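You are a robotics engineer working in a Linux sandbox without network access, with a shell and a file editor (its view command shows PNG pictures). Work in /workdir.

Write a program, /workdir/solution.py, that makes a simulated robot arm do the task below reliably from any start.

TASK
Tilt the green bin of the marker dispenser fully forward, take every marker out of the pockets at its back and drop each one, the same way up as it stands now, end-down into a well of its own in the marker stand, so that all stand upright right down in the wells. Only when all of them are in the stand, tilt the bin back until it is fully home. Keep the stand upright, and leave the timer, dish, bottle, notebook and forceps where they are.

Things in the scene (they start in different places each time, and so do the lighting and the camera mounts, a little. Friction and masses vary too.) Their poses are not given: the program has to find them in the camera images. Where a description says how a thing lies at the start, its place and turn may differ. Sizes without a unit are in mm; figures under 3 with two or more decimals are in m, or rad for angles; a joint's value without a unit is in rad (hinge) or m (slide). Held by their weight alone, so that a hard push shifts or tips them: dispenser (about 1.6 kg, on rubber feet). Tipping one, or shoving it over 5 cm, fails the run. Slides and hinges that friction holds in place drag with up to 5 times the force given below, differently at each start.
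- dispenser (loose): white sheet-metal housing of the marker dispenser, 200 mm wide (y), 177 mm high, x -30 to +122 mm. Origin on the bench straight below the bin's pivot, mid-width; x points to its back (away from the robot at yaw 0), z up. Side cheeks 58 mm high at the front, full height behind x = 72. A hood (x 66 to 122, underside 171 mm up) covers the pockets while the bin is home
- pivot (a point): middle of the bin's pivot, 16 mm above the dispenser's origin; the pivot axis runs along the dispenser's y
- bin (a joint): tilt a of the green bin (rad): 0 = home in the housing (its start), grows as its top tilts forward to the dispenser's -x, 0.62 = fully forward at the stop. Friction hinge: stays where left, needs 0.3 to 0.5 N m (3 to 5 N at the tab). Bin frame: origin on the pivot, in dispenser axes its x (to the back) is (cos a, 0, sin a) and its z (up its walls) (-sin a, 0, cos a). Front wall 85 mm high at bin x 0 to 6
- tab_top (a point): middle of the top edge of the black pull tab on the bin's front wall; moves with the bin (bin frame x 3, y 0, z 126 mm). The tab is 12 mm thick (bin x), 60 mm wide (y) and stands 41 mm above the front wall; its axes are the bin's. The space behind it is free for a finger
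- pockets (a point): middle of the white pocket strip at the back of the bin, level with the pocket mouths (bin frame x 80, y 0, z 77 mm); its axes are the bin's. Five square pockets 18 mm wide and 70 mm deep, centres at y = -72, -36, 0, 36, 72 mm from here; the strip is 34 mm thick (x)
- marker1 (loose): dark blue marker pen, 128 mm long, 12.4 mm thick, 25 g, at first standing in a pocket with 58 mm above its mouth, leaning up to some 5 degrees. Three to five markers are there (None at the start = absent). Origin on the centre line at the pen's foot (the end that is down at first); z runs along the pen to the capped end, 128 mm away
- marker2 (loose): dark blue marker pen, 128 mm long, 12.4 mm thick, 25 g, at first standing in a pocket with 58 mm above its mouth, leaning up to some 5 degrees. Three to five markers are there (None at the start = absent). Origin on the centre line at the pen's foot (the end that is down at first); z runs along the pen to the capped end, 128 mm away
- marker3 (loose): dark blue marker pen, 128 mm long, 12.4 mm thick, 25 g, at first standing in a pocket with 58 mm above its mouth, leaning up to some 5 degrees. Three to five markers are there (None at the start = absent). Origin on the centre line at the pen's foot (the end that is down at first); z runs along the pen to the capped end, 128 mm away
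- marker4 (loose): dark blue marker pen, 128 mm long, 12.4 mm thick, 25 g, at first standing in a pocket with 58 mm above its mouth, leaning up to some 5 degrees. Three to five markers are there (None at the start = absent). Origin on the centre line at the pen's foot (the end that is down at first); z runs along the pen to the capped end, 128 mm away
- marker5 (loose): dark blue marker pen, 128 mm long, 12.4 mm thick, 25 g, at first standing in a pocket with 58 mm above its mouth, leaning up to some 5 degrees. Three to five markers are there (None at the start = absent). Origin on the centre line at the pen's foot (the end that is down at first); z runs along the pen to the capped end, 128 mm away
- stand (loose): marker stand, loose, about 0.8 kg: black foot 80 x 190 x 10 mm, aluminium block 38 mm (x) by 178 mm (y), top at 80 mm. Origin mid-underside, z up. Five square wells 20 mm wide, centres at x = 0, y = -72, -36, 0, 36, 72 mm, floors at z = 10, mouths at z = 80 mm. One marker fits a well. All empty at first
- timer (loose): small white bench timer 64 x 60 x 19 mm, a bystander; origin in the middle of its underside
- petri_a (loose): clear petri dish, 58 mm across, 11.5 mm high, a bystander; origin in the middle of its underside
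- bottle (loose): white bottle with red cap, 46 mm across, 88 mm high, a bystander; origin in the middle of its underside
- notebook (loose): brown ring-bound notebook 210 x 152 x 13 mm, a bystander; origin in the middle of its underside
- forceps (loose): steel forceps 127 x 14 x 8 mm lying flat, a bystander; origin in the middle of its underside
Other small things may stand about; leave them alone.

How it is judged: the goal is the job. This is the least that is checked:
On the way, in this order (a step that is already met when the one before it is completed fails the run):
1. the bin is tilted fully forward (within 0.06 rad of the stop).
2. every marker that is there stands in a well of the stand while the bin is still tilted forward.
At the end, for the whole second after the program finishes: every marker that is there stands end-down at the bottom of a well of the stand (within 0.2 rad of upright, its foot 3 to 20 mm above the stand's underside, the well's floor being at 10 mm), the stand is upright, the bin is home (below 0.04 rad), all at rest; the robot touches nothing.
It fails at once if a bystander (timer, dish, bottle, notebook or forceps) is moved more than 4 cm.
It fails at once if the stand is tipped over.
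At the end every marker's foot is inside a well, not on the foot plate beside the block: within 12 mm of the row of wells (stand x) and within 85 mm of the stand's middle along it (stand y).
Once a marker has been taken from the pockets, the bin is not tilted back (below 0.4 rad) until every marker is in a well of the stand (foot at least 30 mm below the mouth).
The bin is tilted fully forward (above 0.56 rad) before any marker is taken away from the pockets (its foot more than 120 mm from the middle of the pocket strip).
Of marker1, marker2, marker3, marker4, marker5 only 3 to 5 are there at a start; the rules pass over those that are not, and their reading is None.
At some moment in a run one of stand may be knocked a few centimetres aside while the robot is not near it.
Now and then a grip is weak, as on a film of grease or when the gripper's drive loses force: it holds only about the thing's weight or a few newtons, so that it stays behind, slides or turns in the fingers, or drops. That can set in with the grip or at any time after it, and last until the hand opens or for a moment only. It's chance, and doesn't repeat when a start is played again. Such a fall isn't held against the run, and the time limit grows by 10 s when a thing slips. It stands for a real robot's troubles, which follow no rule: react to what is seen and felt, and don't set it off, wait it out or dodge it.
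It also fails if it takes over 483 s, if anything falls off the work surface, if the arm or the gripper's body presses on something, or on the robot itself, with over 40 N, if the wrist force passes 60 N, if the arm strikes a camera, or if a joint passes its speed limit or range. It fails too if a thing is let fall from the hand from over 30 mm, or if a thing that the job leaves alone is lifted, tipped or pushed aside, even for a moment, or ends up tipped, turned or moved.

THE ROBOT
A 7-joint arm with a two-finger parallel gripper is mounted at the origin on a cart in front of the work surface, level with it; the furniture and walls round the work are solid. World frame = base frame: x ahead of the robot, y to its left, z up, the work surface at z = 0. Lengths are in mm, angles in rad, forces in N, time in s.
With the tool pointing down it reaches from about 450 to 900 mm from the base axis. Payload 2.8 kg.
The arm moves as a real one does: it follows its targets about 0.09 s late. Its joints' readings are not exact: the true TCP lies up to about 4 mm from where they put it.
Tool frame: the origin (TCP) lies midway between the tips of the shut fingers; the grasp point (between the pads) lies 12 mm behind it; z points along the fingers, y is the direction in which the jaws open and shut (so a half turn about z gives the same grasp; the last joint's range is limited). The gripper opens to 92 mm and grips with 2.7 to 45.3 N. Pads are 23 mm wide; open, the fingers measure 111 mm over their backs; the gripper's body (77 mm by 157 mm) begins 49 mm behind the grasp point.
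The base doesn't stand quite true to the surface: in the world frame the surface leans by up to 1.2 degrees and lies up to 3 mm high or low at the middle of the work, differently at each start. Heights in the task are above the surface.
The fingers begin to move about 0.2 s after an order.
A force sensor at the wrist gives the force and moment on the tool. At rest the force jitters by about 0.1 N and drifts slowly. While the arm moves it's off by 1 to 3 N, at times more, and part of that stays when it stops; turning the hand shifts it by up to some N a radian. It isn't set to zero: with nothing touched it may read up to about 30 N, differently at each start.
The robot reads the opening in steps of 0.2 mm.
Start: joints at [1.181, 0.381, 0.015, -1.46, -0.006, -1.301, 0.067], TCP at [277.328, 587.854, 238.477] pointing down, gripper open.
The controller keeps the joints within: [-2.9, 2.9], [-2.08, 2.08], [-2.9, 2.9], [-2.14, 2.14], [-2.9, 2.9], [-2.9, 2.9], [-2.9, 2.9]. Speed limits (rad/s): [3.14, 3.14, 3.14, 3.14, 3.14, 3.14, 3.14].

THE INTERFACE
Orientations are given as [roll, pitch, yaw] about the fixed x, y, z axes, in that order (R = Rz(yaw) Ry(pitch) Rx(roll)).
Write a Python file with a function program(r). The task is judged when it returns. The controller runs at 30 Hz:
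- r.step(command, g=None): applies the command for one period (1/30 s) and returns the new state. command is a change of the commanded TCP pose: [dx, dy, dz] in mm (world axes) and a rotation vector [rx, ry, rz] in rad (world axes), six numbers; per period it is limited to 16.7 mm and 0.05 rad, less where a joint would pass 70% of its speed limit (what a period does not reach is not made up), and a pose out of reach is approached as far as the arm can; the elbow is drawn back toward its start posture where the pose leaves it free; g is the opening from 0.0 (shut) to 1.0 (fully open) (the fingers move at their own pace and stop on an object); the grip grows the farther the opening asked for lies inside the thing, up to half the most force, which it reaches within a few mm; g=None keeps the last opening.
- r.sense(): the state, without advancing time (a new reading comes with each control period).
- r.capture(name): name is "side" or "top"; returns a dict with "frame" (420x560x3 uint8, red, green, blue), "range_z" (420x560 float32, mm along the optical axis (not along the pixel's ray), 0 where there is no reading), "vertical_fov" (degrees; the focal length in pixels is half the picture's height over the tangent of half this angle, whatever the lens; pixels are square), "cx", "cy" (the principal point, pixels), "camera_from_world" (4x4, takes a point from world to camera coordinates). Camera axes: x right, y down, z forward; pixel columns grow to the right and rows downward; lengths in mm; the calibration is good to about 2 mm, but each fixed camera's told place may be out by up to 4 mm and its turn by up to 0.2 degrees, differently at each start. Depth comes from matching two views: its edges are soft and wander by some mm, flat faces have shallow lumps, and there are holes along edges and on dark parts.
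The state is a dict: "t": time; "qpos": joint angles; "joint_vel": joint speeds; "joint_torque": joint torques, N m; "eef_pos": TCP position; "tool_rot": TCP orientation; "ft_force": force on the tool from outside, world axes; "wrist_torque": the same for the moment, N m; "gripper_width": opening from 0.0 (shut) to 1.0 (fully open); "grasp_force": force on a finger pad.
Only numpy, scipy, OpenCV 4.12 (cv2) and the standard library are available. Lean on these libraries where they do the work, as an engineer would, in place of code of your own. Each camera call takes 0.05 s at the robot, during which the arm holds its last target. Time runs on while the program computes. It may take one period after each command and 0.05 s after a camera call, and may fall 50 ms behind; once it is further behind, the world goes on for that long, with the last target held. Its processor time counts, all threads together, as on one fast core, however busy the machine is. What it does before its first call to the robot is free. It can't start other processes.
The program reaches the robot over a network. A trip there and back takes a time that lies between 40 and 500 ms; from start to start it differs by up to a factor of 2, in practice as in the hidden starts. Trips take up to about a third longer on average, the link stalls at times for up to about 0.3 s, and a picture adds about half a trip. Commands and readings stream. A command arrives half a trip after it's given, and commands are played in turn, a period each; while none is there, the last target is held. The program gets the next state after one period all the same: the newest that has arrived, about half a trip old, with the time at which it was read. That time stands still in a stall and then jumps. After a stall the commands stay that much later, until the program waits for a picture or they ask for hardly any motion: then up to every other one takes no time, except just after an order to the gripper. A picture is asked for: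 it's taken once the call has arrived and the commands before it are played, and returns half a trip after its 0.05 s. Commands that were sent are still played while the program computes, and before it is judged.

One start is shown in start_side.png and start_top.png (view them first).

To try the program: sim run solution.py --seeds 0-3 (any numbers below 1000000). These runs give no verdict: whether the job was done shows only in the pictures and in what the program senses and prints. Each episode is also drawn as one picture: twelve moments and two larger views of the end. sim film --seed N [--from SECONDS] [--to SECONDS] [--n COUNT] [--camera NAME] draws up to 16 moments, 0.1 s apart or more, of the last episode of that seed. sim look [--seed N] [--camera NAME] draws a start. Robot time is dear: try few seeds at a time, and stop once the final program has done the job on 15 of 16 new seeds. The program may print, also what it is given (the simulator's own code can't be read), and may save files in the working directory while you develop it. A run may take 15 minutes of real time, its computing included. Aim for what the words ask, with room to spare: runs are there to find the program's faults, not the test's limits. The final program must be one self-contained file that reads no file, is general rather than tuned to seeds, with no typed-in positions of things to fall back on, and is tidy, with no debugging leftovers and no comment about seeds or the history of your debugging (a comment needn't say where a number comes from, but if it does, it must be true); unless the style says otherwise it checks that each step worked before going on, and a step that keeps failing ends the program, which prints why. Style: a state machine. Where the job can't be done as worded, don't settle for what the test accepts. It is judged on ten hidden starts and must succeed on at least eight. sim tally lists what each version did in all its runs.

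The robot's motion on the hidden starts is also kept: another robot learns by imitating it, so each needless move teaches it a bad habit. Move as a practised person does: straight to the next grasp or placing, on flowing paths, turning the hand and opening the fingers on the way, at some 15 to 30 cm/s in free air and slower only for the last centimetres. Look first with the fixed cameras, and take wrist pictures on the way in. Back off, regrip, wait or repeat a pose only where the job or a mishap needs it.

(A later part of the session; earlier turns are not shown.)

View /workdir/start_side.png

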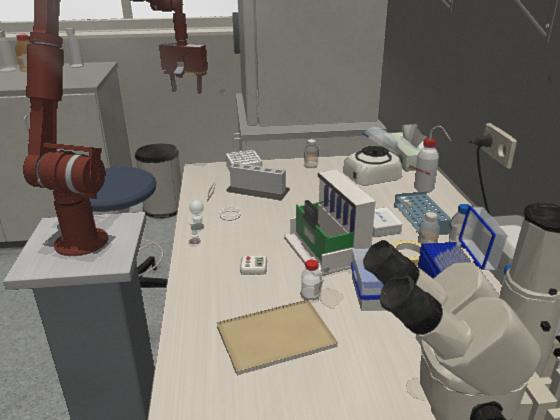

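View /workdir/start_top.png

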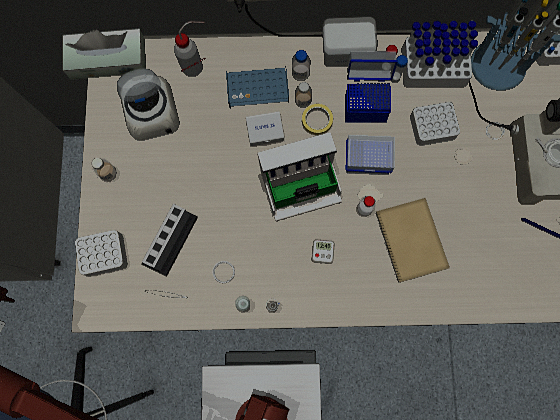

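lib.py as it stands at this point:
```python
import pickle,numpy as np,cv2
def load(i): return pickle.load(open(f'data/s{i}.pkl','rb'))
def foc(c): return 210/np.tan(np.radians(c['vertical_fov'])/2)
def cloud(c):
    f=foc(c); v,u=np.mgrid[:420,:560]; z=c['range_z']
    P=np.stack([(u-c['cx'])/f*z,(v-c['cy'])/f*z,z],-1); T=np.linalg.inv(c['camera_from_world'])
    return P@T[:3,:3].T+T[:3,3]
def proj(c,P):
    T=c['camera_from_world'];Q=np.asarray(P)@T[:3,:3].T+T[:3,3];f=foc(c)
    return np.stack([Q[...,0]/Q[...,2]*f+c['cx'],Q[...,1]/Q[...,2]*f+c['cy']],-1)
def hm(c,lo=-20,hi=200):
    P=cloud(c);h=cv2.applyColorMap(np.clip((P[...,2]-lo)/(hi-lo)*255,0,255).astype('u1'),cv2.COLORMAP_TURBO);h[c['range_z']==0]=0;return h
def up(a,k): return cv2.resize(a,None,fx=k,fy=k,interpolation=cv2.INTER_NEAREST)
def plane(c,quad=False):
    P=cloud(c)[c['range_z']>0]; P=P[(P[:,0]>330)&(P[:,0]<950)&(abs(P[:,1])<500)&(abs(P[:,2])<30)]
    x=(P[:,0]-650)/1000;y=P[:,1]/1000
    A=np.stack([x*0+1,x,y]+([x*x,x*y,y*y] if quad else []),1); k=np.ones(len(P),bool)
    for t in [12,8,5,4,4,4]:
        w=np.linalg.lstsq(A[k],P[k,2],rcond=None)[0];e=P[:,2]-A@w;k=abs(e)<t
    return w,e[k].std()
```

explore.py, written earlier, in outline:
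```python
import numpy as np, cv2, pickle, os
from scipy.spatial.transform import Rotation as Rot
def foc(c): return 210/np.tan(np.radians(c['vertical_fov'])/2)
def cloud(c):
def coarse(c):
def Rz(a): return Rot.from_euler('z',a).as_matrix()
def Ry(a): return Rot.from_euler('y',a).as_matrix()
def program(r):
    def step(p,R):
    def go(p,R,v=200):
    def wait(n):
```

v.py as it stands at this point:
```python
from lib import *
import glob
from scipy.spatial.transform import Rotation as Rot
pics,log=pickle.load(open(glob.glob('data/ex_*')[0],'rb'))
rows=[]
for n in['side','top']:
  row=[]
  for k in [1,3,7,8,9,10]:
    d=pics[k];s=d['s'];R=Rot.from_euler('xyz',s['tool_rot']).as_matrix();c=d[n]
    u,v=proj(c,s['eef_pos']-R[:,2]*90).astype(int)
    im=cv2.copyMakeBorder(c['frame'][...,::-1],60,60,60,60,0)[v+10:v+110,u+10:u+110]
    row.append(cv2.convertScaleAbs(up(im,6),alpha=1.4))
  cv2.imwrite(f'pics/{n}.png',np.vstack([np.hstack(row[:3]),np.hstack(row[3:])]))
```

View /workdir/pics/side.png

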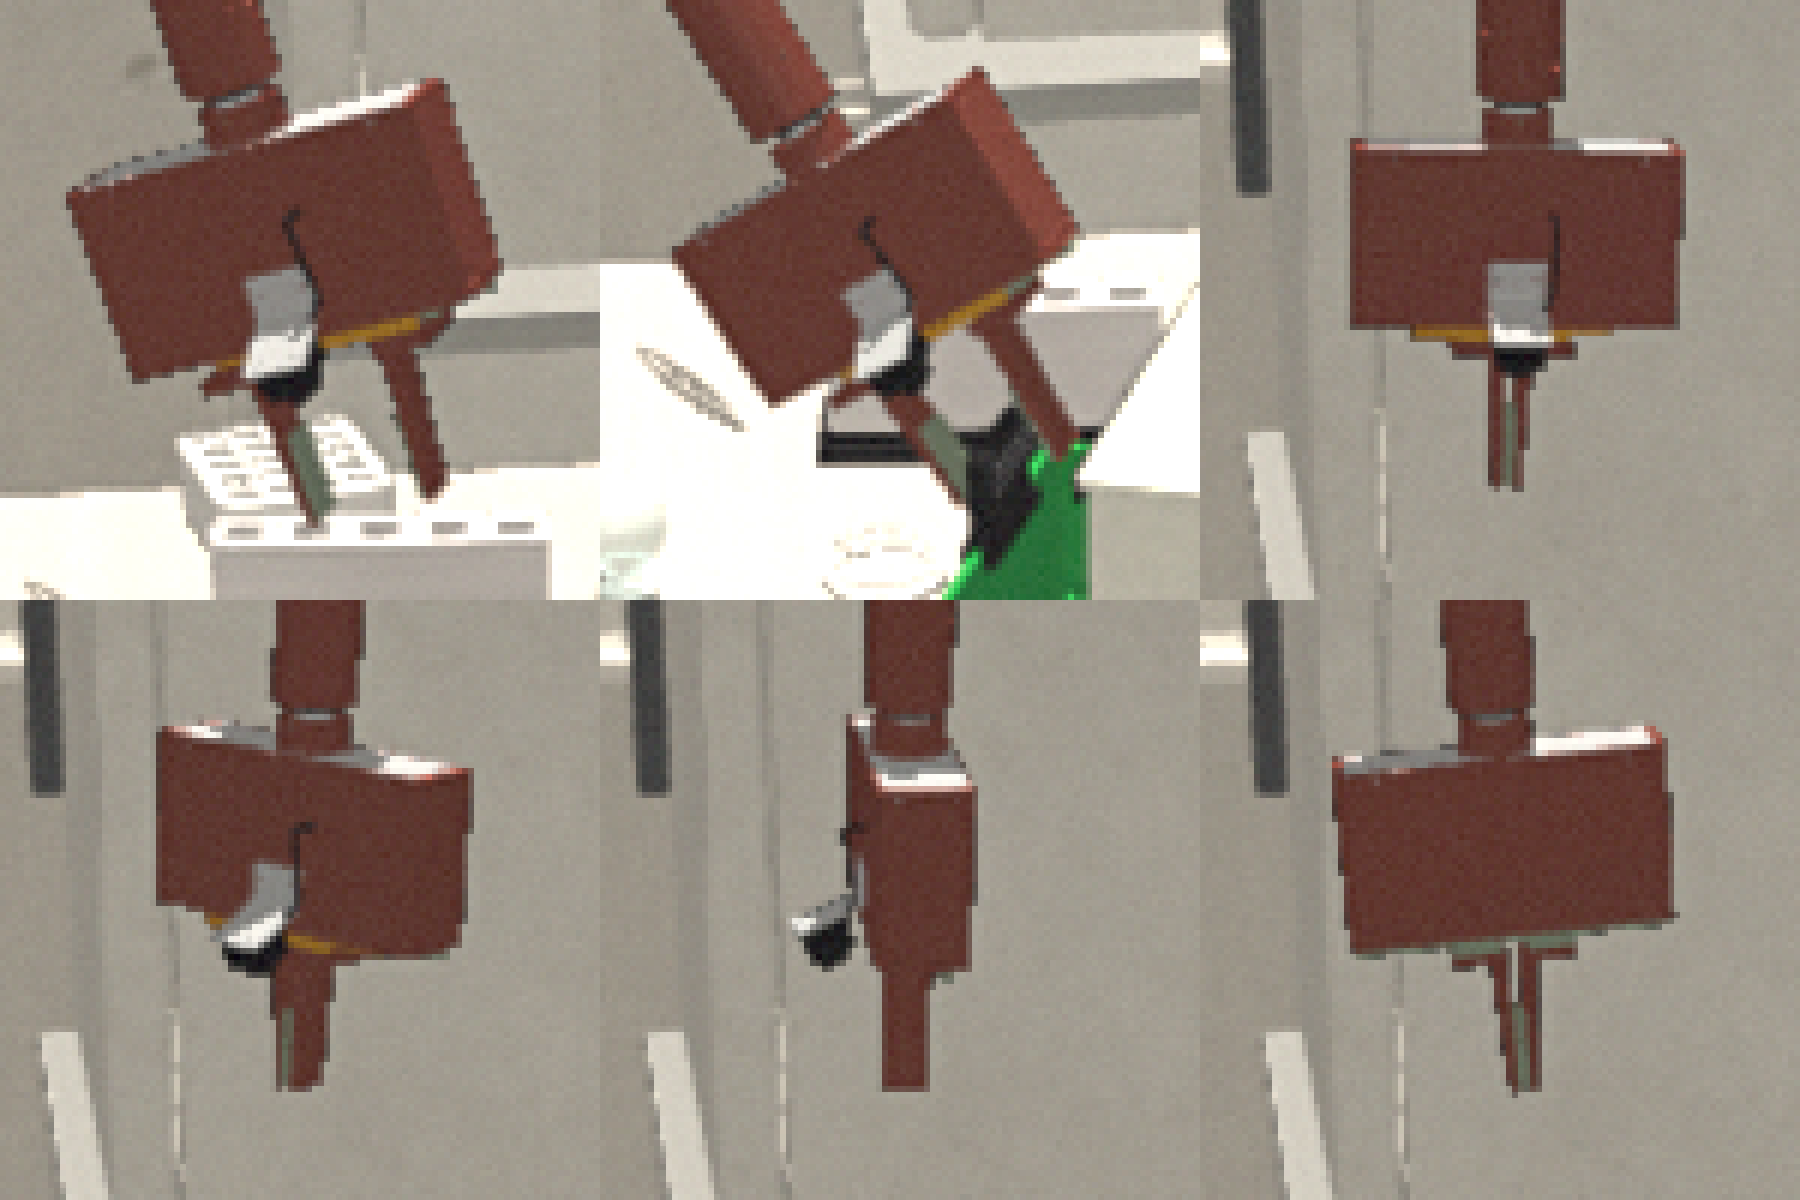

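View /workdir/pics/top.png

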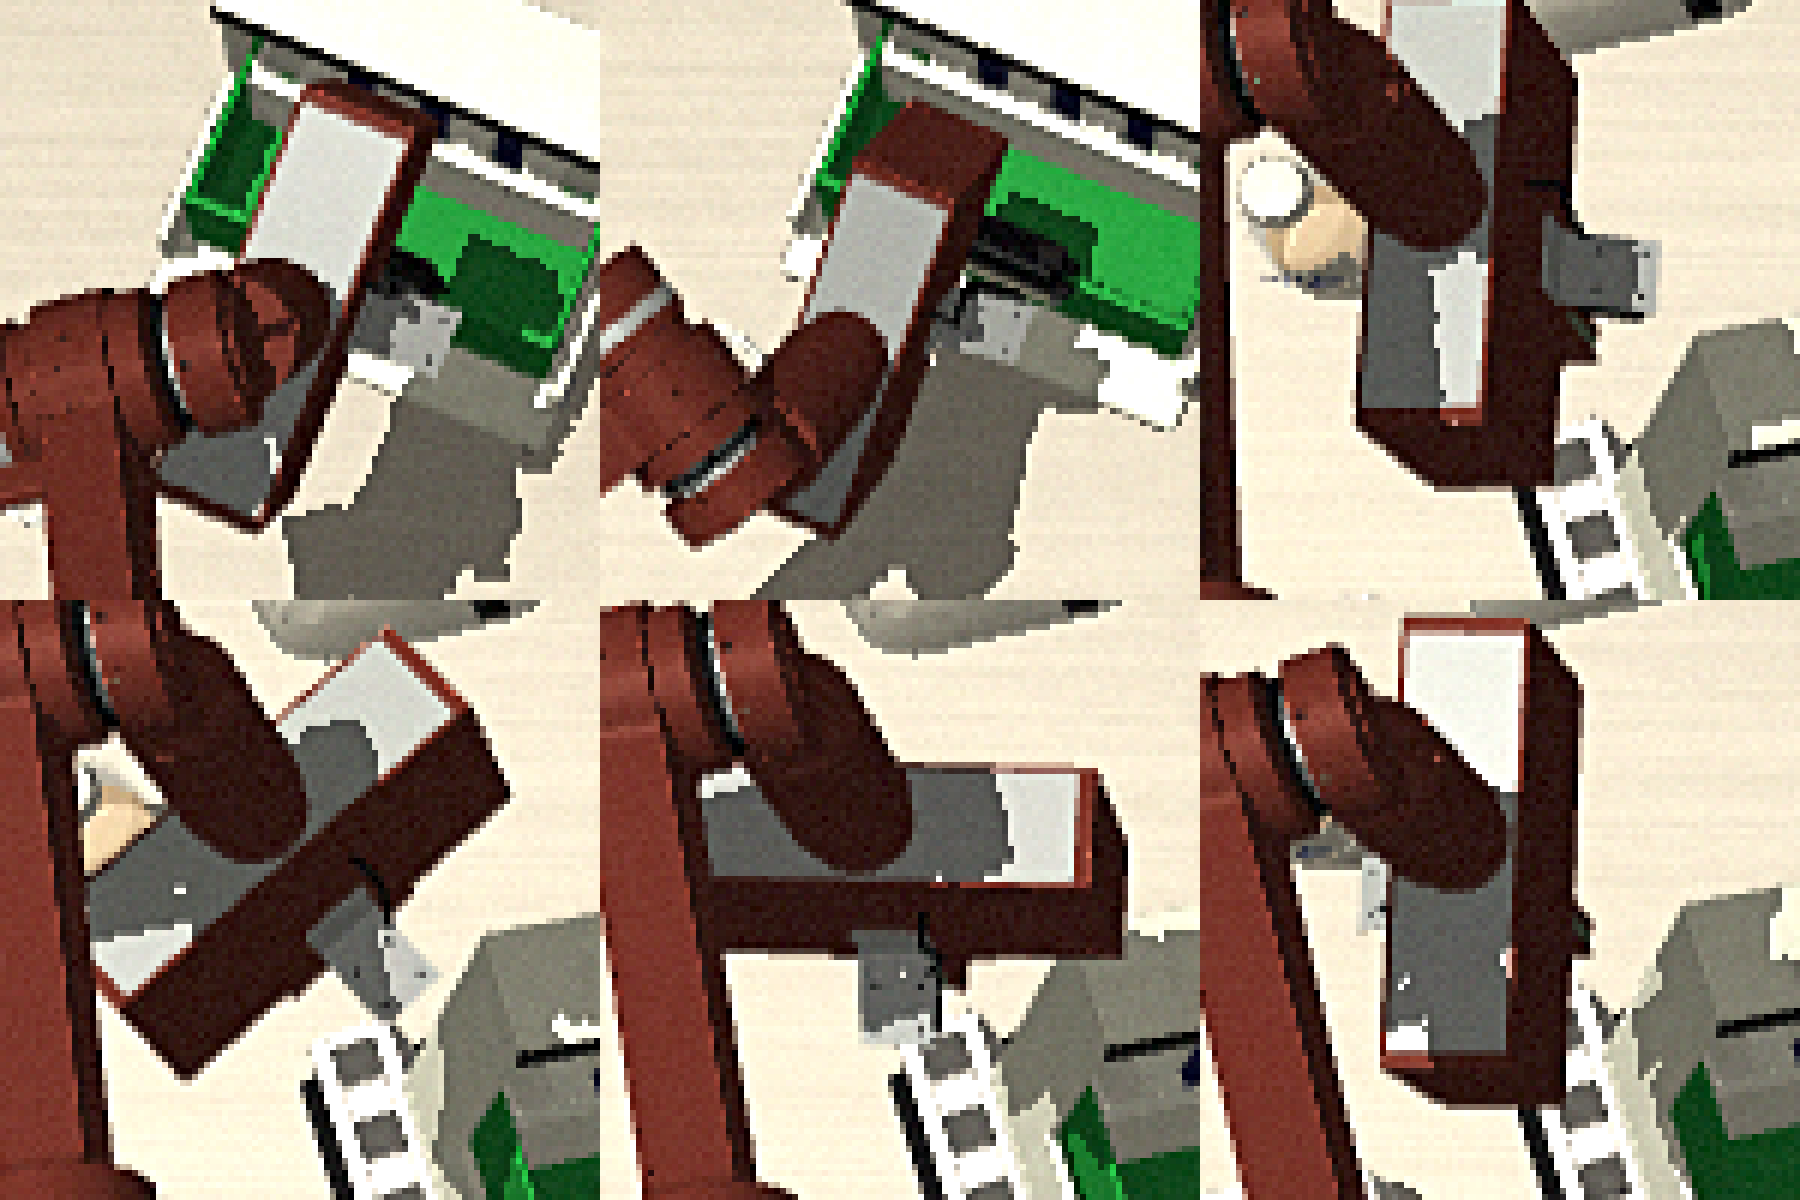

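```bash
cd /workdir; cat > v.py <<'E'
from lib import *
rows=[]
for i in range(8):
  d=load(i);from explore import coarse
  w,D,S,e=coarse(d['top'][0])
  row=[]
  for n in['top','side']:
    c=d[n][0];u,v=proj(c,[D[0]+50*np.cos(D[2]),D[1]+50*np.sin(D[2]),90]).astype(int)
    row.append(up(c['frame'][v-50:v+50,u-50:u+50,::-1],4))
  rows.append(np.hstack(row))
cv2.imwrite('pics/a.png',np.hstack([np.vstack(rows[:4]),np.vstack(rows[4:])]))
E
python3 v.py
```

View /workdir/pics/a.png

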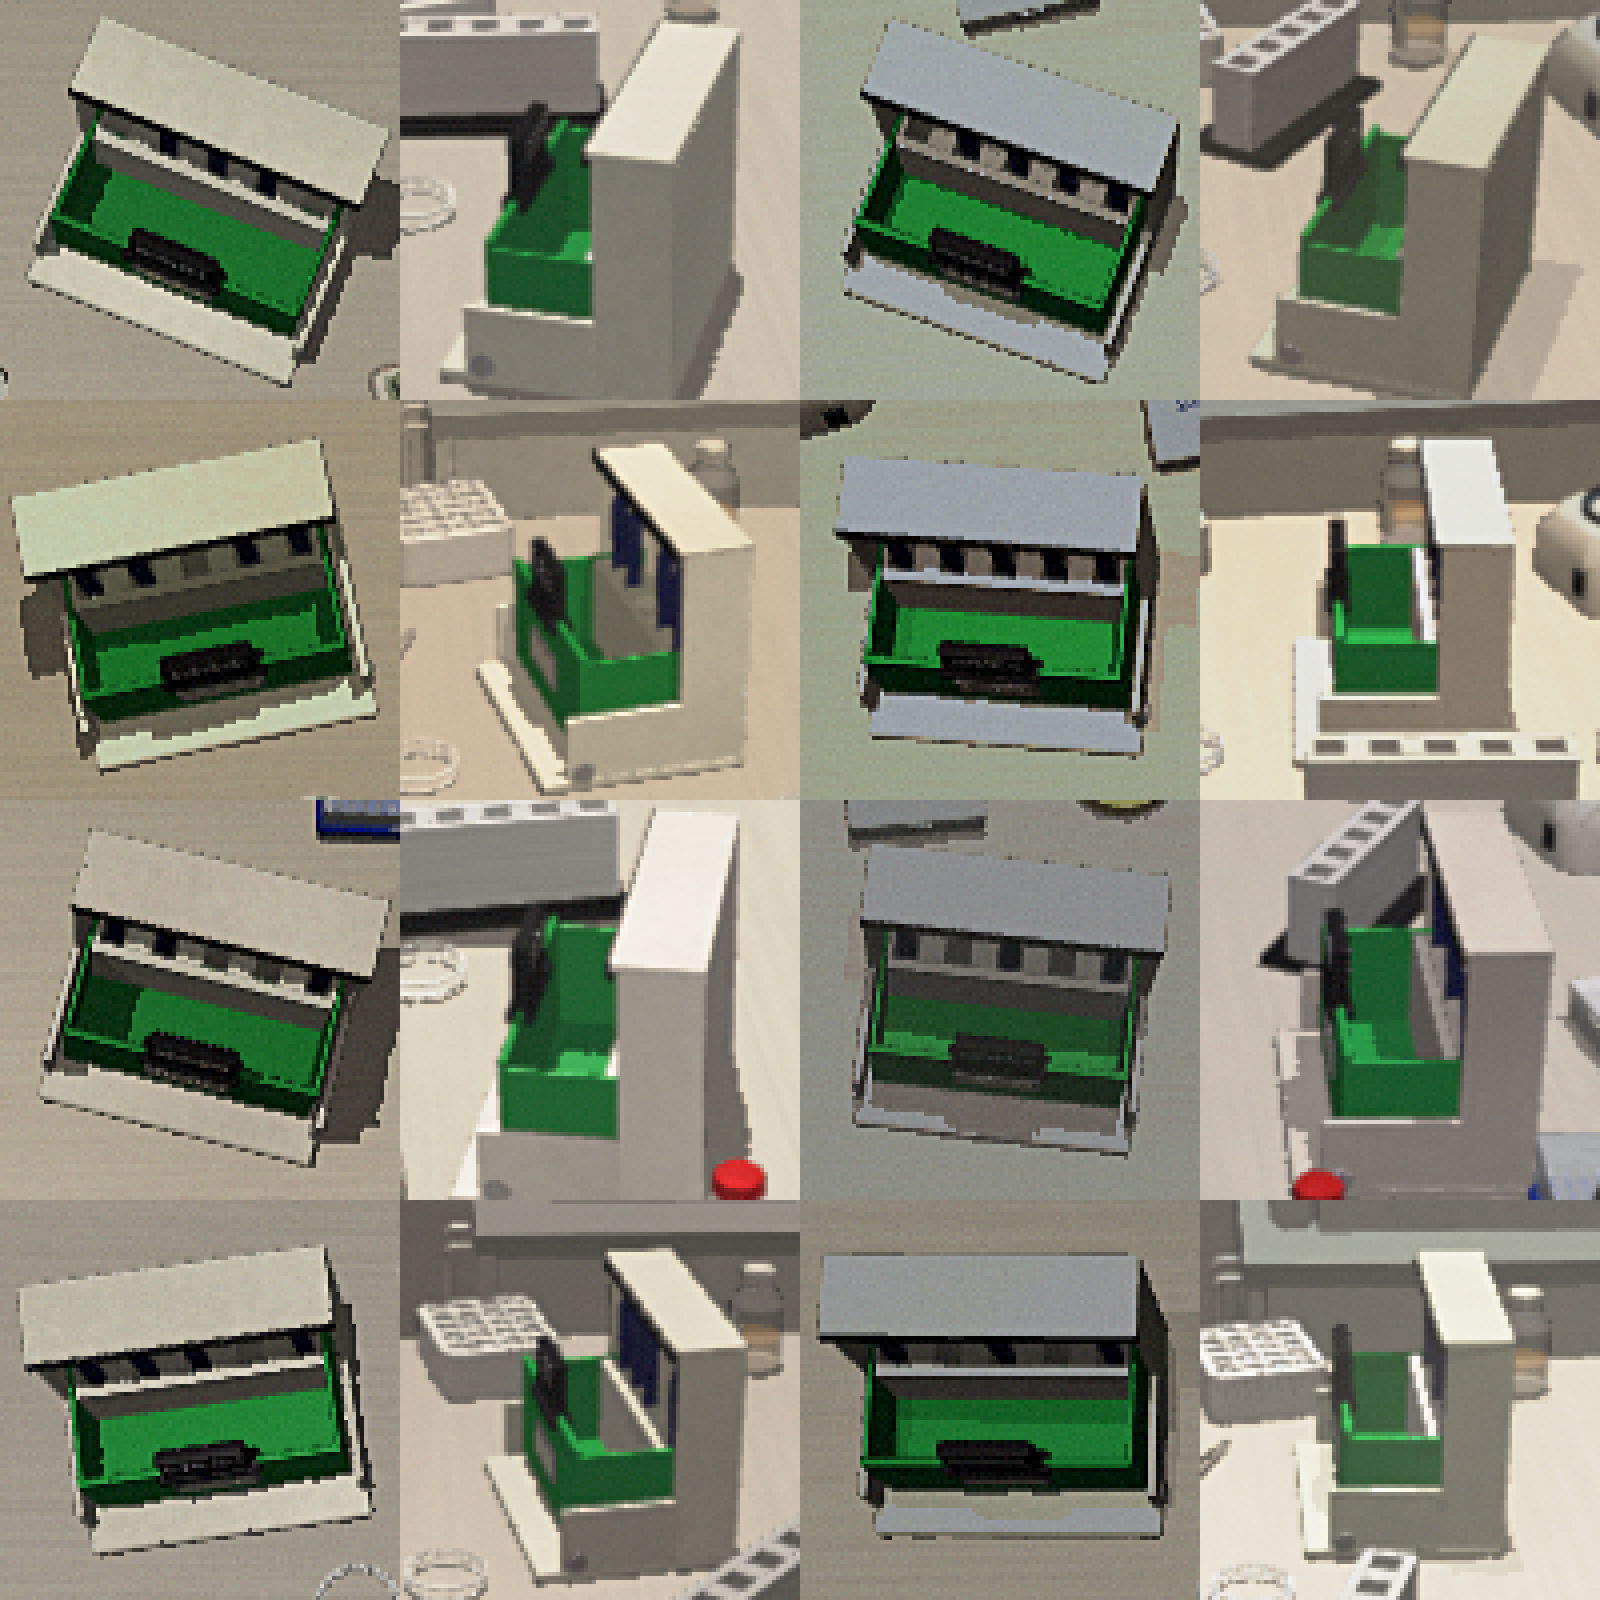

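```bash
cd /workdir; cat > p1_geo.py <<'E'
"""Move the markers of a tilt-bin dispenser into a marker stand.

The fingers hook the bin forward by its tab, pinch each marker with the hand upright, lean the
hand so that the marker stands plumb, lower it into a well, and at last push the bin home.
The wells leave less room than the cameras and the arm are out by, so one filter (Scene) fits
the edges of dispenser, stand, gripper and marker in both cameras and corrects all of them.
Units: mm, rad, N, s.
"""
import itertools

import cv2
import numpy as np
from scipy import ndimage
from scipy.spatial.transform import Rotation, Slerp

# ---------------------------------------------------------------- the things
SLOTS = np.array([-72., -36., 0., 36., 72.])    # y of the pockets, and of the wells
PIVOT_Z, BIN_STOP = 16., 0.62
HOOD_X, HOOD_TOP = (66., 122.), 177.
TAB_FRONT, TAB_BACK, TAB_TOP = -3., 9., 126.
POCKET_X, POCKET_FLOOR, POCKET_MOUTH = 80., 7., 77.
WELL_FLOOR, WELL_MOUTH = 10., 80.
MARKER_LENGTH, MARKER_WIDTH = 128., 12.4

# ---------------------------------------------------------------- the robot
RATE = 30.
FULL_OPENING, PAD_DEPTH = 92., 12.
JOINT_AXES = np.array([[0, 0, 1], [0, 1, 0], [0, 0, 1], [0, -1, 0], [0, 0, 1], [0, -1, 0],
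                       [0, 0, 1]], float)
# From each joint to the next and on to the TCP, fitted to the arm's own readings.
LINKS = np.array([[0, 0, 0], [0, 0, 210.5], [0, 67.1, 0], [0, 0, 487.7], [0, -67.9, 0],
                  [0, 0, 483.8], [0, -40., 0], [0, 0, 295.4]])
WRIST_SPAN = (520., 930.)    # shoulder to wrist: elbow clear of its limit and of full stretch
DOWN = np.diag([1., -1., -1.])
UP = np.array([0., 0., 1.])


# ---------------------------------------------------------------- geometry
def turn(vector):
    return cv2.Rodrigues(np.asarray(vector, float))[0]


def yaw(angle):
    return turn([0, 0, angle])


def pitch(angle):
    """A turn about y; a positive one leans z toward +x."""
    return turn([0, angle, 0])


def pose(rotation=np.eye(3), position=(0, 0, 0)):
    matrix = np.eye(4)
    matrix[:3, :3], matrix[:3, 3] = rotation, position
    return matrix


def apply(matrix, points):
    return np.asarray(points, float) @ matrix[:3, :3].T + matrix[:3, 3]


def wrap(angle, period=2 * np.pi):
    return (angle + period / 2) % period - period / 2


def unit(vectors):
    return vectors / np.maximum(np.linalg.norm(vectors, axis=-1, keepdims=True), 1e-9)


def grid(*axes):
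    return np.stack(np.meshgrid(*axes, indexing="ij"), -1).reshape(-1, len(axes)).astype(float)


def forward_kinematics(joints):
    matrix = np.eye(4)
    for link, axis, angle in zip(LINKS, JOINT_AXES, joints):
        matrix = matrix @ pose(turn(axis * angle), link)
    return matrix @ pose(yaw(np.pi), LINKS[-1])


def wrist_span(tool):
    return np.linalg.norm(apply(tool, -LINKS[-1]) - LINKS[1])


E
cat > p2_vis.py <<'E'
# ---------------------------------------------------------------- edge models
def rectangle(xs, ys, z):
    corners = [(xs[0], ys[0], z), (xs[1], ys[0], z), (xs[1], ys[1], z), (xs[0], ys[1], z)]
    return list(zip(corners, corners[1:] + corners[:1]))


def uprights(xs, ys, zs):
    return [((x, y, zs[0]), (x, y, zs[1])) for x in xs for y in ys]


class Model:
    """Points along the edges that each camera is to find, and boxes that hide what is behind."""

    def __init__(self, boxes, both=(), top=(), side=()):
        self.boxes = np.array(boxes, float)
        self.samples = {"top": self.sample([*both, *top]), "side": self.sample([*both, *side])}

    @staticmethod
    def sample(edges):
        rows = []
        for number, (start, end) in enumerate(np.array(edges, float)):
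            length, along = np.linalg.norm(end - start), unit(end - start)
            for distance in np.linspace(5, length - 5, max(3, int(length / 5))):
                rows.append([*(start + along * distance), *along, number])
        rows = np.array(rows)
        return rows[:, :3], rows[:, 3:6], rows[:, 6].astype(int)

    def hides(self, points, eye):
        """Whether a box lies between each of the points and the eye (both in the model's frame)."""
        rays = (eye - points + 1e-9)[:, None]
        first = (self.boxes[:, :, 0] + .3 - points[:, None]) / rays
        second = (self.boxes[:, :, 1] - .3 - points[:, None]) / rays
        enter, leave = np.minimum(first, second).max(2), np.maximum(first, second).min(2)
        return ((enter < leave) & (leave > 0)).any(1)


def make_models(d):
  BODY=((-d['hx'],d['hx']),(-d['hy'],d['hy']),(-d['h1'],-d['h0']))
  return {
    "dispenser": Model(
        boxes=[(HOOD_X, (-100, 100), (171, HOOD_TOP)), ((72, 122), (-100, 100), (0, 171)),
               ((d['cf'], 72), (-100, 100), (0, 58))],
        both=rectangle(HOOD_X, (-100, 100), HOOD_TOP),
        top=[((-30, -100, d['bz']), (-30, 100, d['bz']))],
        side=uprights((72,), (-100,), (58, 171)) + uprights((122,), (-100, 100), (10, 171))
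        + [((d['cf'], -100+d['ct'], 58), (72, -100+d['ct'], 58))]),
    "bin": Model(
        boxes=[((0, 97), (-d['by'], d['by']), (0, 77)), ((TAB_FRONT, TAB_BACK), (-30, 30), (85, TAB_TOP))],
        both=uprights((0,), (-d['by'], d['by']), (45, 85))+[((0, -d['by'], 85), (0, -33, 85)),((0, d['by'], 85), (0, 33, 85))],
        side=[((0, -d['by'], d['bs']), (60, -d['by'], d['bs']))]),
    "stand": Model(
        boxes=[((-19, 19), (-89, 89), (10, WELL_MOUTH)), ((-40, 40), (-95, 95), (0, 10))],
        both=rectangle((-19, 19), (-89, 89), WELL_MOUTH),
        top=[edge for y in SLOTS for edge in rectangle((-10, 10), (y - 10, y + 10), WELL_MOUTH)],
        side=uprights((-19, 19), (-89, 89), (25, WELL_MOUTH)) + rectangle((-19, 19), (-89, 89), 10)),
    "hand": Model(
        boxes=[BODY, ((-56, -20), (-16, 16), (-100, -50)), ((-20, 20), (-56, 56), (-d['h0'], -55)),
               ((-22, 22), (-22, 22), (-300, -d['h1'])), ((-12, 12), (-24, 24), (-60, 0))],
        both=uprights(*BODY) + rectangle(*BODY[:2], BODY[2][1]),
        top=rectangle((-d['px'], d['px']), (-d['py'], d['py']), -d['h1']),
        side=rectangle(*BODY[:2], BODY[2][0])),
  }
DIMS=dict(hx=22,hy=78,h0=70,h1=162,px=21,py=74,cf=-10,bz=8,ct=3,by=93,bs=85)
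MODELS=make_models(DIMS)


# ---------------------------------------------------------------- pictures
class Picture:
    """One camera shot, with the calibration as told."""

    def __init__(self, name, shot):
        self.name = name
        self.colour = shot["frame"].astype(np.float32)
        self.depth = shot["range_z"]
        self.size = np.array(self.depth.shape[::-1])
        self.focal = self.size[1] / 2 / np.tan(np.radians(shot["vertical_fov"]) / 2)
        self.centre = np.array([shot["cx"], shot["cy"]])
        self.from_world = np.array(shot["camera_from_world"], float)
        self.nearest = cv2.erode(np.where(self.depth > 0, self.depth, np.float32(1e4)),
                                 np.ones((3, 3)))

    def read(self, image, pixels, interpolation=cv2.INTER_LINEAR):
        """The values of an image at an array of (column, row) positions."""
        flat = np.float32(pixels).reshape(-1, pixels.shape[-2], 2)
        values = cv2.remap(image, flat, None, interpolation, borderMode=cv2.BORDER_REPLICATE)
        return values.reshape(pixels.shape[:-1] + image.shape[2:])

    def contains(self, pixels):
        return ((pixels > 3) & (pixels < self.size - 4)).all(-1)

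    def contrast(self, pixels, normals, offsets):
        """The colour step across an edge, at offsets along the normal of each of its points."""
        line = pixels[..., None, :] + offsets[:, None] * normals[:, None]
        half = .5 * normals[:, None]
        step = self.read(self.colour, line + half) - self.read(self.colour, line - half)
        return np.linalg.norm(step, axis=-1)

    def best_shift(self, pixels, normals, reach):
        """The shift, in pixels, that lays the most edge points on contrast."""
        steps = np.arange(-reach, reach + .1, .5 if reach <= 3 else 1.)
        shifts = grid(steps, steps)
        across = np.linspace(-1.5 * reach, 1.5 * reach, 12 * reach + 1)
        profile = np.sqrt(np.minimum(self.contrast(pixels, normals, across), 80))
        index = np.rint((shifts @ normals.T - across[0]) * 4).astype(int)
        score = profile[np.arange(len(pixels)), index].mean(1)
        return shifts[np.argmax(score * (1 - .1 * (shifts ** 2).sum(1) / reach ** 2))]

    def edge_offsets(self, pixels, normals):
        """How far along its normal the picture's edge lies from each point, and if there is one."""
        offsets = np.arange(-2.5, 2.6, .25)
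        profile = ndimage.gaussian_filter1d(self.contrast(pixels, normals, offsets), 1.5, axis=1,
                                            mode="nearest")
        left, middle, right = profile[:, :-2], profile[:, 1:-1], profile[:, 2:]
        score = ((middle >= left) & (middle > right)) * middle * np.exp(-offsets[1:-1] ** 2 / 2)
        peak = (np.arange(len(pixels)), score.argmax(1))
        bend = np.minimum(left[peak] - 2 * middle[peak] + right[peak], -1e-6)
        found = offsets[1:-1][peak[1]] + .125 * (left[peak] - right[peak]) / bend
        return found, (score[peak] > 8) & (abs(found) < 1.6)


# ---------------------------------------------------------------- the scene
class Scene:
    """An iterated Kalman filter over the poses of the things and the errors of cameras and arm."""

    CAMERA = [2.5] * 3 + [.002] * 3 + [.002]    # place, turn, focal length
    SPREAD = {"top": CAMERA, "side": CAMERA, "table": [4., .003, .003], "joints": [.002] * 7,
              "dispenser": [8., 8., .04], "bin": [.003], "stand": [8., 8., .04],
              "marker": [3., .3, 3., .05]}      # in the grip: x, y, slide, swing
    MIDDLE = np.array([600., 0.])               # where the table's height is stated

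    def __init__(self):
        ends = np.cumsum([0] + [len(spread) for spread in self.SPREAD.values()])
        self.part = {name: slice(*span) for name, span in zip(self.SPREAD, zip(ends, ends[1:]))}
        self.state = np.zeros(ends[-1])
        self.covariance = np.diag(np.concatenate(list(self.SPREAD.values())) ** 2)
        self.joints = None          # as read with the latest pictures
        self.hold = np.eye(4)       # the held marker's intended frame, in the tool frame

    def __getitem__(self, name):
        return self.state[self.part[name]]

    def reset(self, name, values, spread=None):
        """Forget what is known of one part and start again from these values."""
        part = self.part[name]
        self.state[part] = values
        self.covariance[part, :] = self.covariance[:, part] = 0
        self.covariance[part, part] = np.diag(np.square(spread or self.SPREAD[name]))

    def loosen(self, name, spread):
        self.covariance[self.part[name], self.part[name]] += np.diag(np.square(spread))

    # -- frames
    def on_table(self, x, y, angle):
        height, slope = self["table"][0], self["table"][1:]
        return pose(turn([slope[1], -slope[0], 0]) @ yaw(angle),
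                    [x, y, height + slope @ ([x, y] - self.MIDDLE)])

    def bin_at(self, tilt):
        return self.frame("dispenser") @ pose(pitch(-tilt), [0, 0, PIVOT_Z])

    def marker_in_hand(self):
        """The held marker's frame (origin on its axis, at the pads) in the tool frame."""
        *offset, swing = self["marker"]
        return self.hold @ pose(pitch(swing), offset)

    def frame(self, name):
        if name == "bin":
            return self.bin_at(self["bin"][0])
        if name == "hand":
            return forward_kinematics(self.joints + self["joints"])
        if name == "marker":
            return self.frame("hand") @ self.marker_in_hand()
        return self.on_table(*self[name])

    def arm_error(self, joints):
        """Takes a true tool pose to the pose that must be commanded for it, near these joints."""
        return forward_kinematics(joints) @ np.linalg.inv(forward_kinematics(joints + self["joints"]))

    # -- cameras
    def camera(self, picture):
        error = self[picture.name]
        return pose(turn(error[3:6]), error[:3]) @ picture.from_world, picture.focal * (1 + error[6])

    def eye(self, picture):
        return np.linalg.inv(self.camera(picture)[0])[:3, 3]

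    def project(self, picture, points):
        from_world, focal = self.camera(picture)
        local = apply(from_world, points)
        return local[..., :2] / local[..., 2:] * focal + picture.centre, local[..., 2]

    def cloud(self, picture):
        """The world point of every pixel; one without depth is put at the camera."""
        from_world, focal = self.camera(picture)
        rows, columns = np.indices(picture.depth.shape)
        rays = np.dstack([(columns - picture.centre[0]) / focal, (rows - picture.centre[1]) / focal,
                          np.ones(rows.shape)])
        return apply(np.linalg.inv(from_world), rays * picture.depth[..., None])

    def height(self, points):
        return points[..., 2] - self["table"][0] - (points[..., :2] - self.MIDDLE) @ self["table"][1:]

    def visible(self, picture, points, margin=30.):
        pixels, depth = self.project(picture, points)
        seen = picture.contains(pixels)
        seen &= picture.read(picture.nearest, pixels, cv2.INTER_NEAREST) > depth - margin
        for name, model in MODELS.items():
            inverse = np.linalg.inv(self.frame(name))
            seen &= ~model.hides(apply(inverse, points), apply(inverse, self.eye(picture)))
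        return seen

    # -- fitting
    def match_edges(self, picture, name, reach):
        """Find a model's edges; returns a measurement, or None if too few of them show."""
        points, along, edge = MODELS[name].samples[picture.name]
        frame = self.frame(name)
        pixels = self.project(picture, apply(frame, points))[0]
        tangents = self.project(picture, apply(frame, points + along))[0] - pixels
        seen = self.visible(picture, apply(frame, points)) & (np.linalg.norm(tangents, axis=1) > .08)
        if seen.sum() < 12:
            return None
        points, edge, pixels, tangents = points[seen], edge[seen], pixels[seen], tangents[seen]
        normals = unit(tangents[:, ::-1] * [1, -1])
        if reach:
            pixels = pixels + picture.best_shift(pixels, normals, reach)
        offsets, found = picture.edge_offsets(pixels, normals)
        if found.sum() < 12:
            return None
        # The points of an edge err together, most of all if it runs along a row of pixels.
        count = np.bincount(edge, found)[edge]
        slant = 5 * count * abs(tangents).min(1)
        spread = np.hypot(.15, .3 / (1 + slant)) * np.sqrt(count + 3)
        self.dbg.append((picture, name, edge[found], (pixels + offsets[:, None] * normals)[found], pixels, points[found], normals[found]))
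        return (picture, name, points[found], normals[found],
                ((pixels * normals).sum(1) + offsets)[found], spread[found])

    def residuals(self, measurements):
        frames = {name: self.frame(name) for name in {m[1] for m in measurements}}
        return np.concatenate([
            target - (self.project(picture, apply(frames[name], points))[0] * normals).sum(1)
            for picture, name, points, normals, target, _ in measurements])

    def solve(self, measurements, prior):
        """Move the state to the robust optimum; returns its covariance."""
        residual = self.residuals(measurements)
        start, steps = self.state.copy(), .01 * np.concatenate(list(self.SPREAD.values()))
        jacobian = np.empty((len(residual), len(start)))
        for i, step in enumerate(steps):
            self.state[i] += step
            jacobian[:, i] = (residual - self.residuals(measurements)) / step
            self.state[i] = start[i]
        information = np.linalg.inv(self.covariance)
        base_weight = np.concatenate([m[-1] for m in measurements]) ** -2
        change = np.zeros(len(start))
        for scale in (50., 2., 1., .6, .6):
            weighted = jacobian.T * base_weight / (1 + ((residual - jacobian @ change) / scale) ** 2)
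            normal = information + weighted @ jacobian
            change = np.linalg.solve(normal, weighted @ residual + information @ (prior - start))
        self.state = start + change
        return np.linalg.inv(normal)

    def fit(self, pictures, names, reach):
        """Fit the named models to the pictures; they may lie `reach` pixels from where expected."""
        prior, covariance = self.state.copy(), self.covariance
        for search in (reach, 0, 0):
            self.dbg=[]
            measurements = [self.match_edges(picture, name, search)
                            for picture in pictures for name in names]
            measurements = [m for m in measurements if m]
            if measurements:
                covariance = self.solve(measurements, prior)
        self.covariance = covariance
        return {m[1] for m in measurements}

    # -- first sight
    def survey(self, top):
        """Find the table, the dispenser and the stand, roughly, in the depth picture from above."""
        cloud = self.cloud(top)
        reachable = (abs(np.hypot(cloud[..., 0], cloud[..., 1]) - 650) < 300) & (top.depth > 0)
        points = cloud[reachable & (abs(cloud[..., 2]) < 30)][::7]
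        terms = np.c_[np.ones(len(points)), points[:, :2] - self.MIDDLE]
        inlier = np.ones(len(points), bool)
        for limit in (12, 8, 5, 4, 4):
            plane = np.linalg.lstsq(terms[inlier], points[inlier, 2], rcond=None)[0]
            inlier = abs(points[:, 2] - terms @ plane) < limit
        self.reset("table", plane)
        heights = np.where(reachable, self.height(cloud), 0)
        hood = find_top_face(cloud, heights, HOOD_TOP, (HOOD_X[1] - HOOD_X[0], 200))
        stand = find_top_face(cloud, heights, WELL_MOUTH, (38, 178))
        if hood is None or stand is None:
            return False
        back = np.array([np.cos(hood[2]), np.sin(hood[2])])
        green = cloud[reachable & (greenness(top.colour) > 20) & (heights > 10)][:, :2] - hood[:2]
        if (green[np.linalg.norm(green, axis=1) < 140] @ back).sum() > 0:
            back = -back
        self.reset("dispenser", [*(hood[:2] - np.mean(HOOD_X) * back), np.arctan2(back[1], back[0])])
        self.reset("stand", stand)
        return True


def greenness(colour):
    return colour[..., 1] - np.maximum(colour[..., 0], colour[..., 2])


def blueness(colour):
    return colour[..., 2] - np.maximum(colour[..., 0], colour[..., 1])


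def find_top_face(cloud, heights, height, size):
    """(x, y, direction of the short side) of the level rectangle of this size at this height."""
    level = abs(heights - height) < 10
    labels = ndimage.label(ndimage.binary_closing(level, np.ones((3, 3))))[0] * level
    best, least = None, 35.
    for label in np.flatnonzero(np.bincount(labels.ravel())[1:] > 200) + 1:
        centre, sides, degrees = cv2.minAreaRect(np.float32(cloud[labels == label][:, :2]))
        error = abs(np.sort(sides) - size).sum()
        if error < least:
            angle = np.radians(degrees + 90 * (sides[0] > sides[1]))
            best, least = np.array([*centre, wrap(angle, np.pi)]), error
    return best


E
cat > t1.py <<'E'
exec(open('p1_geo.py').read()+open('p2_vis.py').read())
import pickle,glob,time
from lib import up,load
np.set_printoptions(precision=2,suppress=True,linewidth=200)
def draw(sc,pic,name,k=5,h=50):
    im=up(np.uint8(pic.colour[...,::-1]),k).copy()
    for p,n,e,f,px,pts,nr in sc.dbg:
        if p is pic:
            for a in px: cv2.circle(im,tuple(np.int32((a+.5)*k)),1,(0,0,255),-1)
            for a in f: cv2.circle(im,tuple(np.int32((a+.5)*k)),1,(0,255,255),-1)
    u,v=(sc.project(pic,apply(sc.frame(name),{'hand':[0,0,-100],'dispenser':[50,0,80],'stand':[0,0,40]}[name]))[0]*k).astype(int)
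    return cv2.copyMakeBorder(im,h*k,h*k,h*k,h*k,0)[v:v+2*h*k,u:u+2*h*k]
def stats(sc,acc):
    for p,n,e,f,px,pts,nr in sc.dbg:
        r=((f-sc.project(p,apply(sc.frame(n),pts))[0])*nr).sum(1)
        for k in np.unique(e): acc.setdefault((n,p.name,int(k)),[]).append(np.median(r[e==k]))
if __name__=='__main__':
  acc={};rows=[]
  for i in range(8):
    d=load(i);P=[Picture(n,d[n][0]) for n in('top','side')];sc=Scene();sc.joints=d['s']['qpos']
    t=time.time();sc.survey(P[0]);c=np.r_[sc['dispenser'],sc['stand']];t1=time.time();sc.fit(P,['dispenser','stand','bin'],5)
    print(i,round(t1-t,2),round(time.time()-t1,2),np.r_[sc['dispenser'],sc['stand']]-c,sc['top']/sc.CAMERA,sc['side']/sc.CAMERA,sc['table'][0]);stats(sc,acc)
    if i in(0,1,6): rows.append(np.hstack([draw(sc,p,n,5,45) for n in('dispenser','stand') for p in P]))
  cv2.imwrite('pics/a.png',np.vstack(rows))
  for k in sorted(acc): print(k,len(acc[k]),'%.2f %.2f'%(np.mean(acc[k]),np.std(acc[k])))
  print(forward_kinematics(sc.joints),d['s']['eef_pos'],Rotation.from_euler('xyz',d['s']['tool_rot']).as_matrix())
E
python3 t1.py
```

View /workdir/pics/a.png

```text
0 0.07 0.08 [ 0.8   4.26  0.   -1.06  6.48 -0.02] [ 0.47 -0.13  0.72  0.27  0.48  0.31 -0.79] [-0.39 -0.21  0.85  0.28 -0.79  0.11 -0.85] 0.0474926560007144
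1 0.05 0.08 [ 0.91  2.88 -0.02  1.08 -1.7   0.03] [-0.08  0.54  0.35 -0.51  0.13 -0.23 -0.37] [ 0.54  0.03  0.03  0.02  0.66  0.22 -0.12] -7.1199075600370385
2 0.05 0.07 [ 3.8   3.15  0.   -0.88  5.19  0.  ] [ 0.61 -0.15  0.64  0.31  0.51  0.5  -0.71] [-0.24 -0.37  0.84  0.31 -0.64 -0.24 -0.86] -0.6951694558472025
3 0.05 0.08 [ 5.03  5.3  -0.    4.08  3.74  0.03] [ 0.2   0.11  0.34  0.16  0.45 -0.23 -0.34] [ 0.33  0.13  0.74 -0.01  0.19  0.68 -0.86] -4.170958310739225
4 0.04 0.08 [ 2.39  2.41  0.    1.14  4.09 -0.01] [ 0.32  0.33  0.59 -0.65  0.44  1.03 -0.66] [ 0.29 -0.3   0.51  0.45 -0.44 -0.71 -0.57] -3.061711425161502
5 0.04 0.08 [-0.02  3.75  0.01  0.69  3.94 -0.03] [ 0.09 -0.1   0.54 -0.03  0.63  0.21 -0.7 ] [-0.24 -0.88 -0.04  1.12 -0.47 -0.3   0.03] -4.876567388602164
6 0.04 0.07 [ 0.97  3.95 -0.    2.77  4.67 -0.01] [ 0.43  0.02 -0.21 -0.27  0.73 -0.74  0.23] [ 0.11  0.27  1.03 -0.13  0.53  0.7  -1.08] 2.697298889496785
7 0.05 0.08 [ 3.01  2.33  0.   -0.51  1.75  0.  ] [ 0.3  -0.33  0.03  0.53  0.62  0.2  -0.12] [-0.28  0.12  0.56  0.06 -0.72  0.35 -0.6 ] 1.1845320053352821
('bin', 'side', 0) 7 -0.05 0.59
('bin', 'side', 1) 7 -0.07 0.68
('bin', 'side', 2) 8 0.07 0.11
('bin', 'side', 3) 7 -0.07 0.44
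('bin', 'side', 4) 8 -0.66 0.38
('bin', 'top', 0) 4 -0.78 0.22
('bin', 'top', 1) 7 -0.28 0.20
('bin', 'top', 2) 8 0.20 0.18
('bin', 'top', 3) 8 -0.17 0.05
('dispenser', 'side', 0) 8 -0.17 0.07
('dispenser', 'side', 1) 8 0.18 0.10
('dispenser', 'side', 2) 8 -0.13 0.13
('dispenser', 'side', 3) 8 0.47 0.33
('dispenser', 'side', 4) 8 0.13 0.10
('dispenser', 'side', 5) 8 0.12 0.11
('dispenser', 'side', 6) 3 0.11 0.08
('dispenser', 'side', 7) 8 0.41 0.33
('dispenser', 'top', 0) 8 0.34 0.27
('dispenser', 'top', 1) 8 0.62 0.16
('dispenser', 'top', 2) 8 0.06 0.20
('dispenser', 'top', 3) 8 0.66 0.13
('dispenser', 'top', 4) 8 -0.13 0.05
('stand', 'side', 0) 8 -0.06 0.14
('stand', 'side', 1) 8 -0.09 0.04
('stand', 'side', 2) 8 -0.04 0.53
('stand', 'side', 3) 8 0.15 0.41
('stand', 'side', 4) 8 -0.25 0.19
('stand', 'side', 5) 2 0.05 0.04
('stand', 'side', 6) 4 0.20 0.20
('stand', 'side', 7) 7 0.04 0.10
('stand', 'side', 8) 6 0.06 0.19
('stand', 'side', 9) 6 0.19 0.05
('stand', 'side', 10) 1 0.08 0.00
('stand', 'side', 11) 2 0.07 0.06
('stand', 'top', 0) 8 0.01 0.14
('stand', 'top', 1) 8 0.14 0.05
('stand', 'top', 2) 8 0.07 0.17
('stand', 'top', 3) 8 0.13 0.04
('stand', 'top', 4) 8 -0.11 0.11
('stand', 'top', 5) 8 -0.14 0.09
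('stand', 'top', 6) 8 0.05 0.06
('stand', 'top', 7) 8 -0.21 0.10
('stand', 'top', 8) 8 -0.02 0.11
('stand', 'top', 9) 8 -0.20 0.16
('stand', 'top', 10) 8 0.03 0.09
('stand', 'top', 11) 8 -0.15 0.08
('stand', 'top', 12) 8 -0.00 0.09
('stand', 'top', 13) 8 -0.17 0.11
('stand', 'top', 14) 8 -0.04 0.05
('stand', 'top', 15) 8 -0.13 0.11
('stand', 'top', 16) 8 0.02 0.06
('stand', 'top', 17) 8 -0.21 0.06
('stand', 'top', 18) 8 -0.10 0.05
('stand', 'top', 19) 8 -0.18 0.14
('stand', 'top', 20) 8 0.10 0.13
('stand', 'top', 21) 8 -0.21 0.09
('stand', 'top', 22) 8 -0.09 0.08
('stand', 'top', 23) 8 -0.19 0.12
[[  0.43   0.9   -0.   276.71]
 [  0.9   -0.43   0.   589.  ]
 [  0.    -0.    -1.   238.17]
 [  0.     0.     0.     1.  ]] [276.69 589.04 238.21] [[ 0.43  0.9  -0.  ]
 [ 0.9  -0.43  0.  ]
 [ 0.   -0.   -1.  ]]
```

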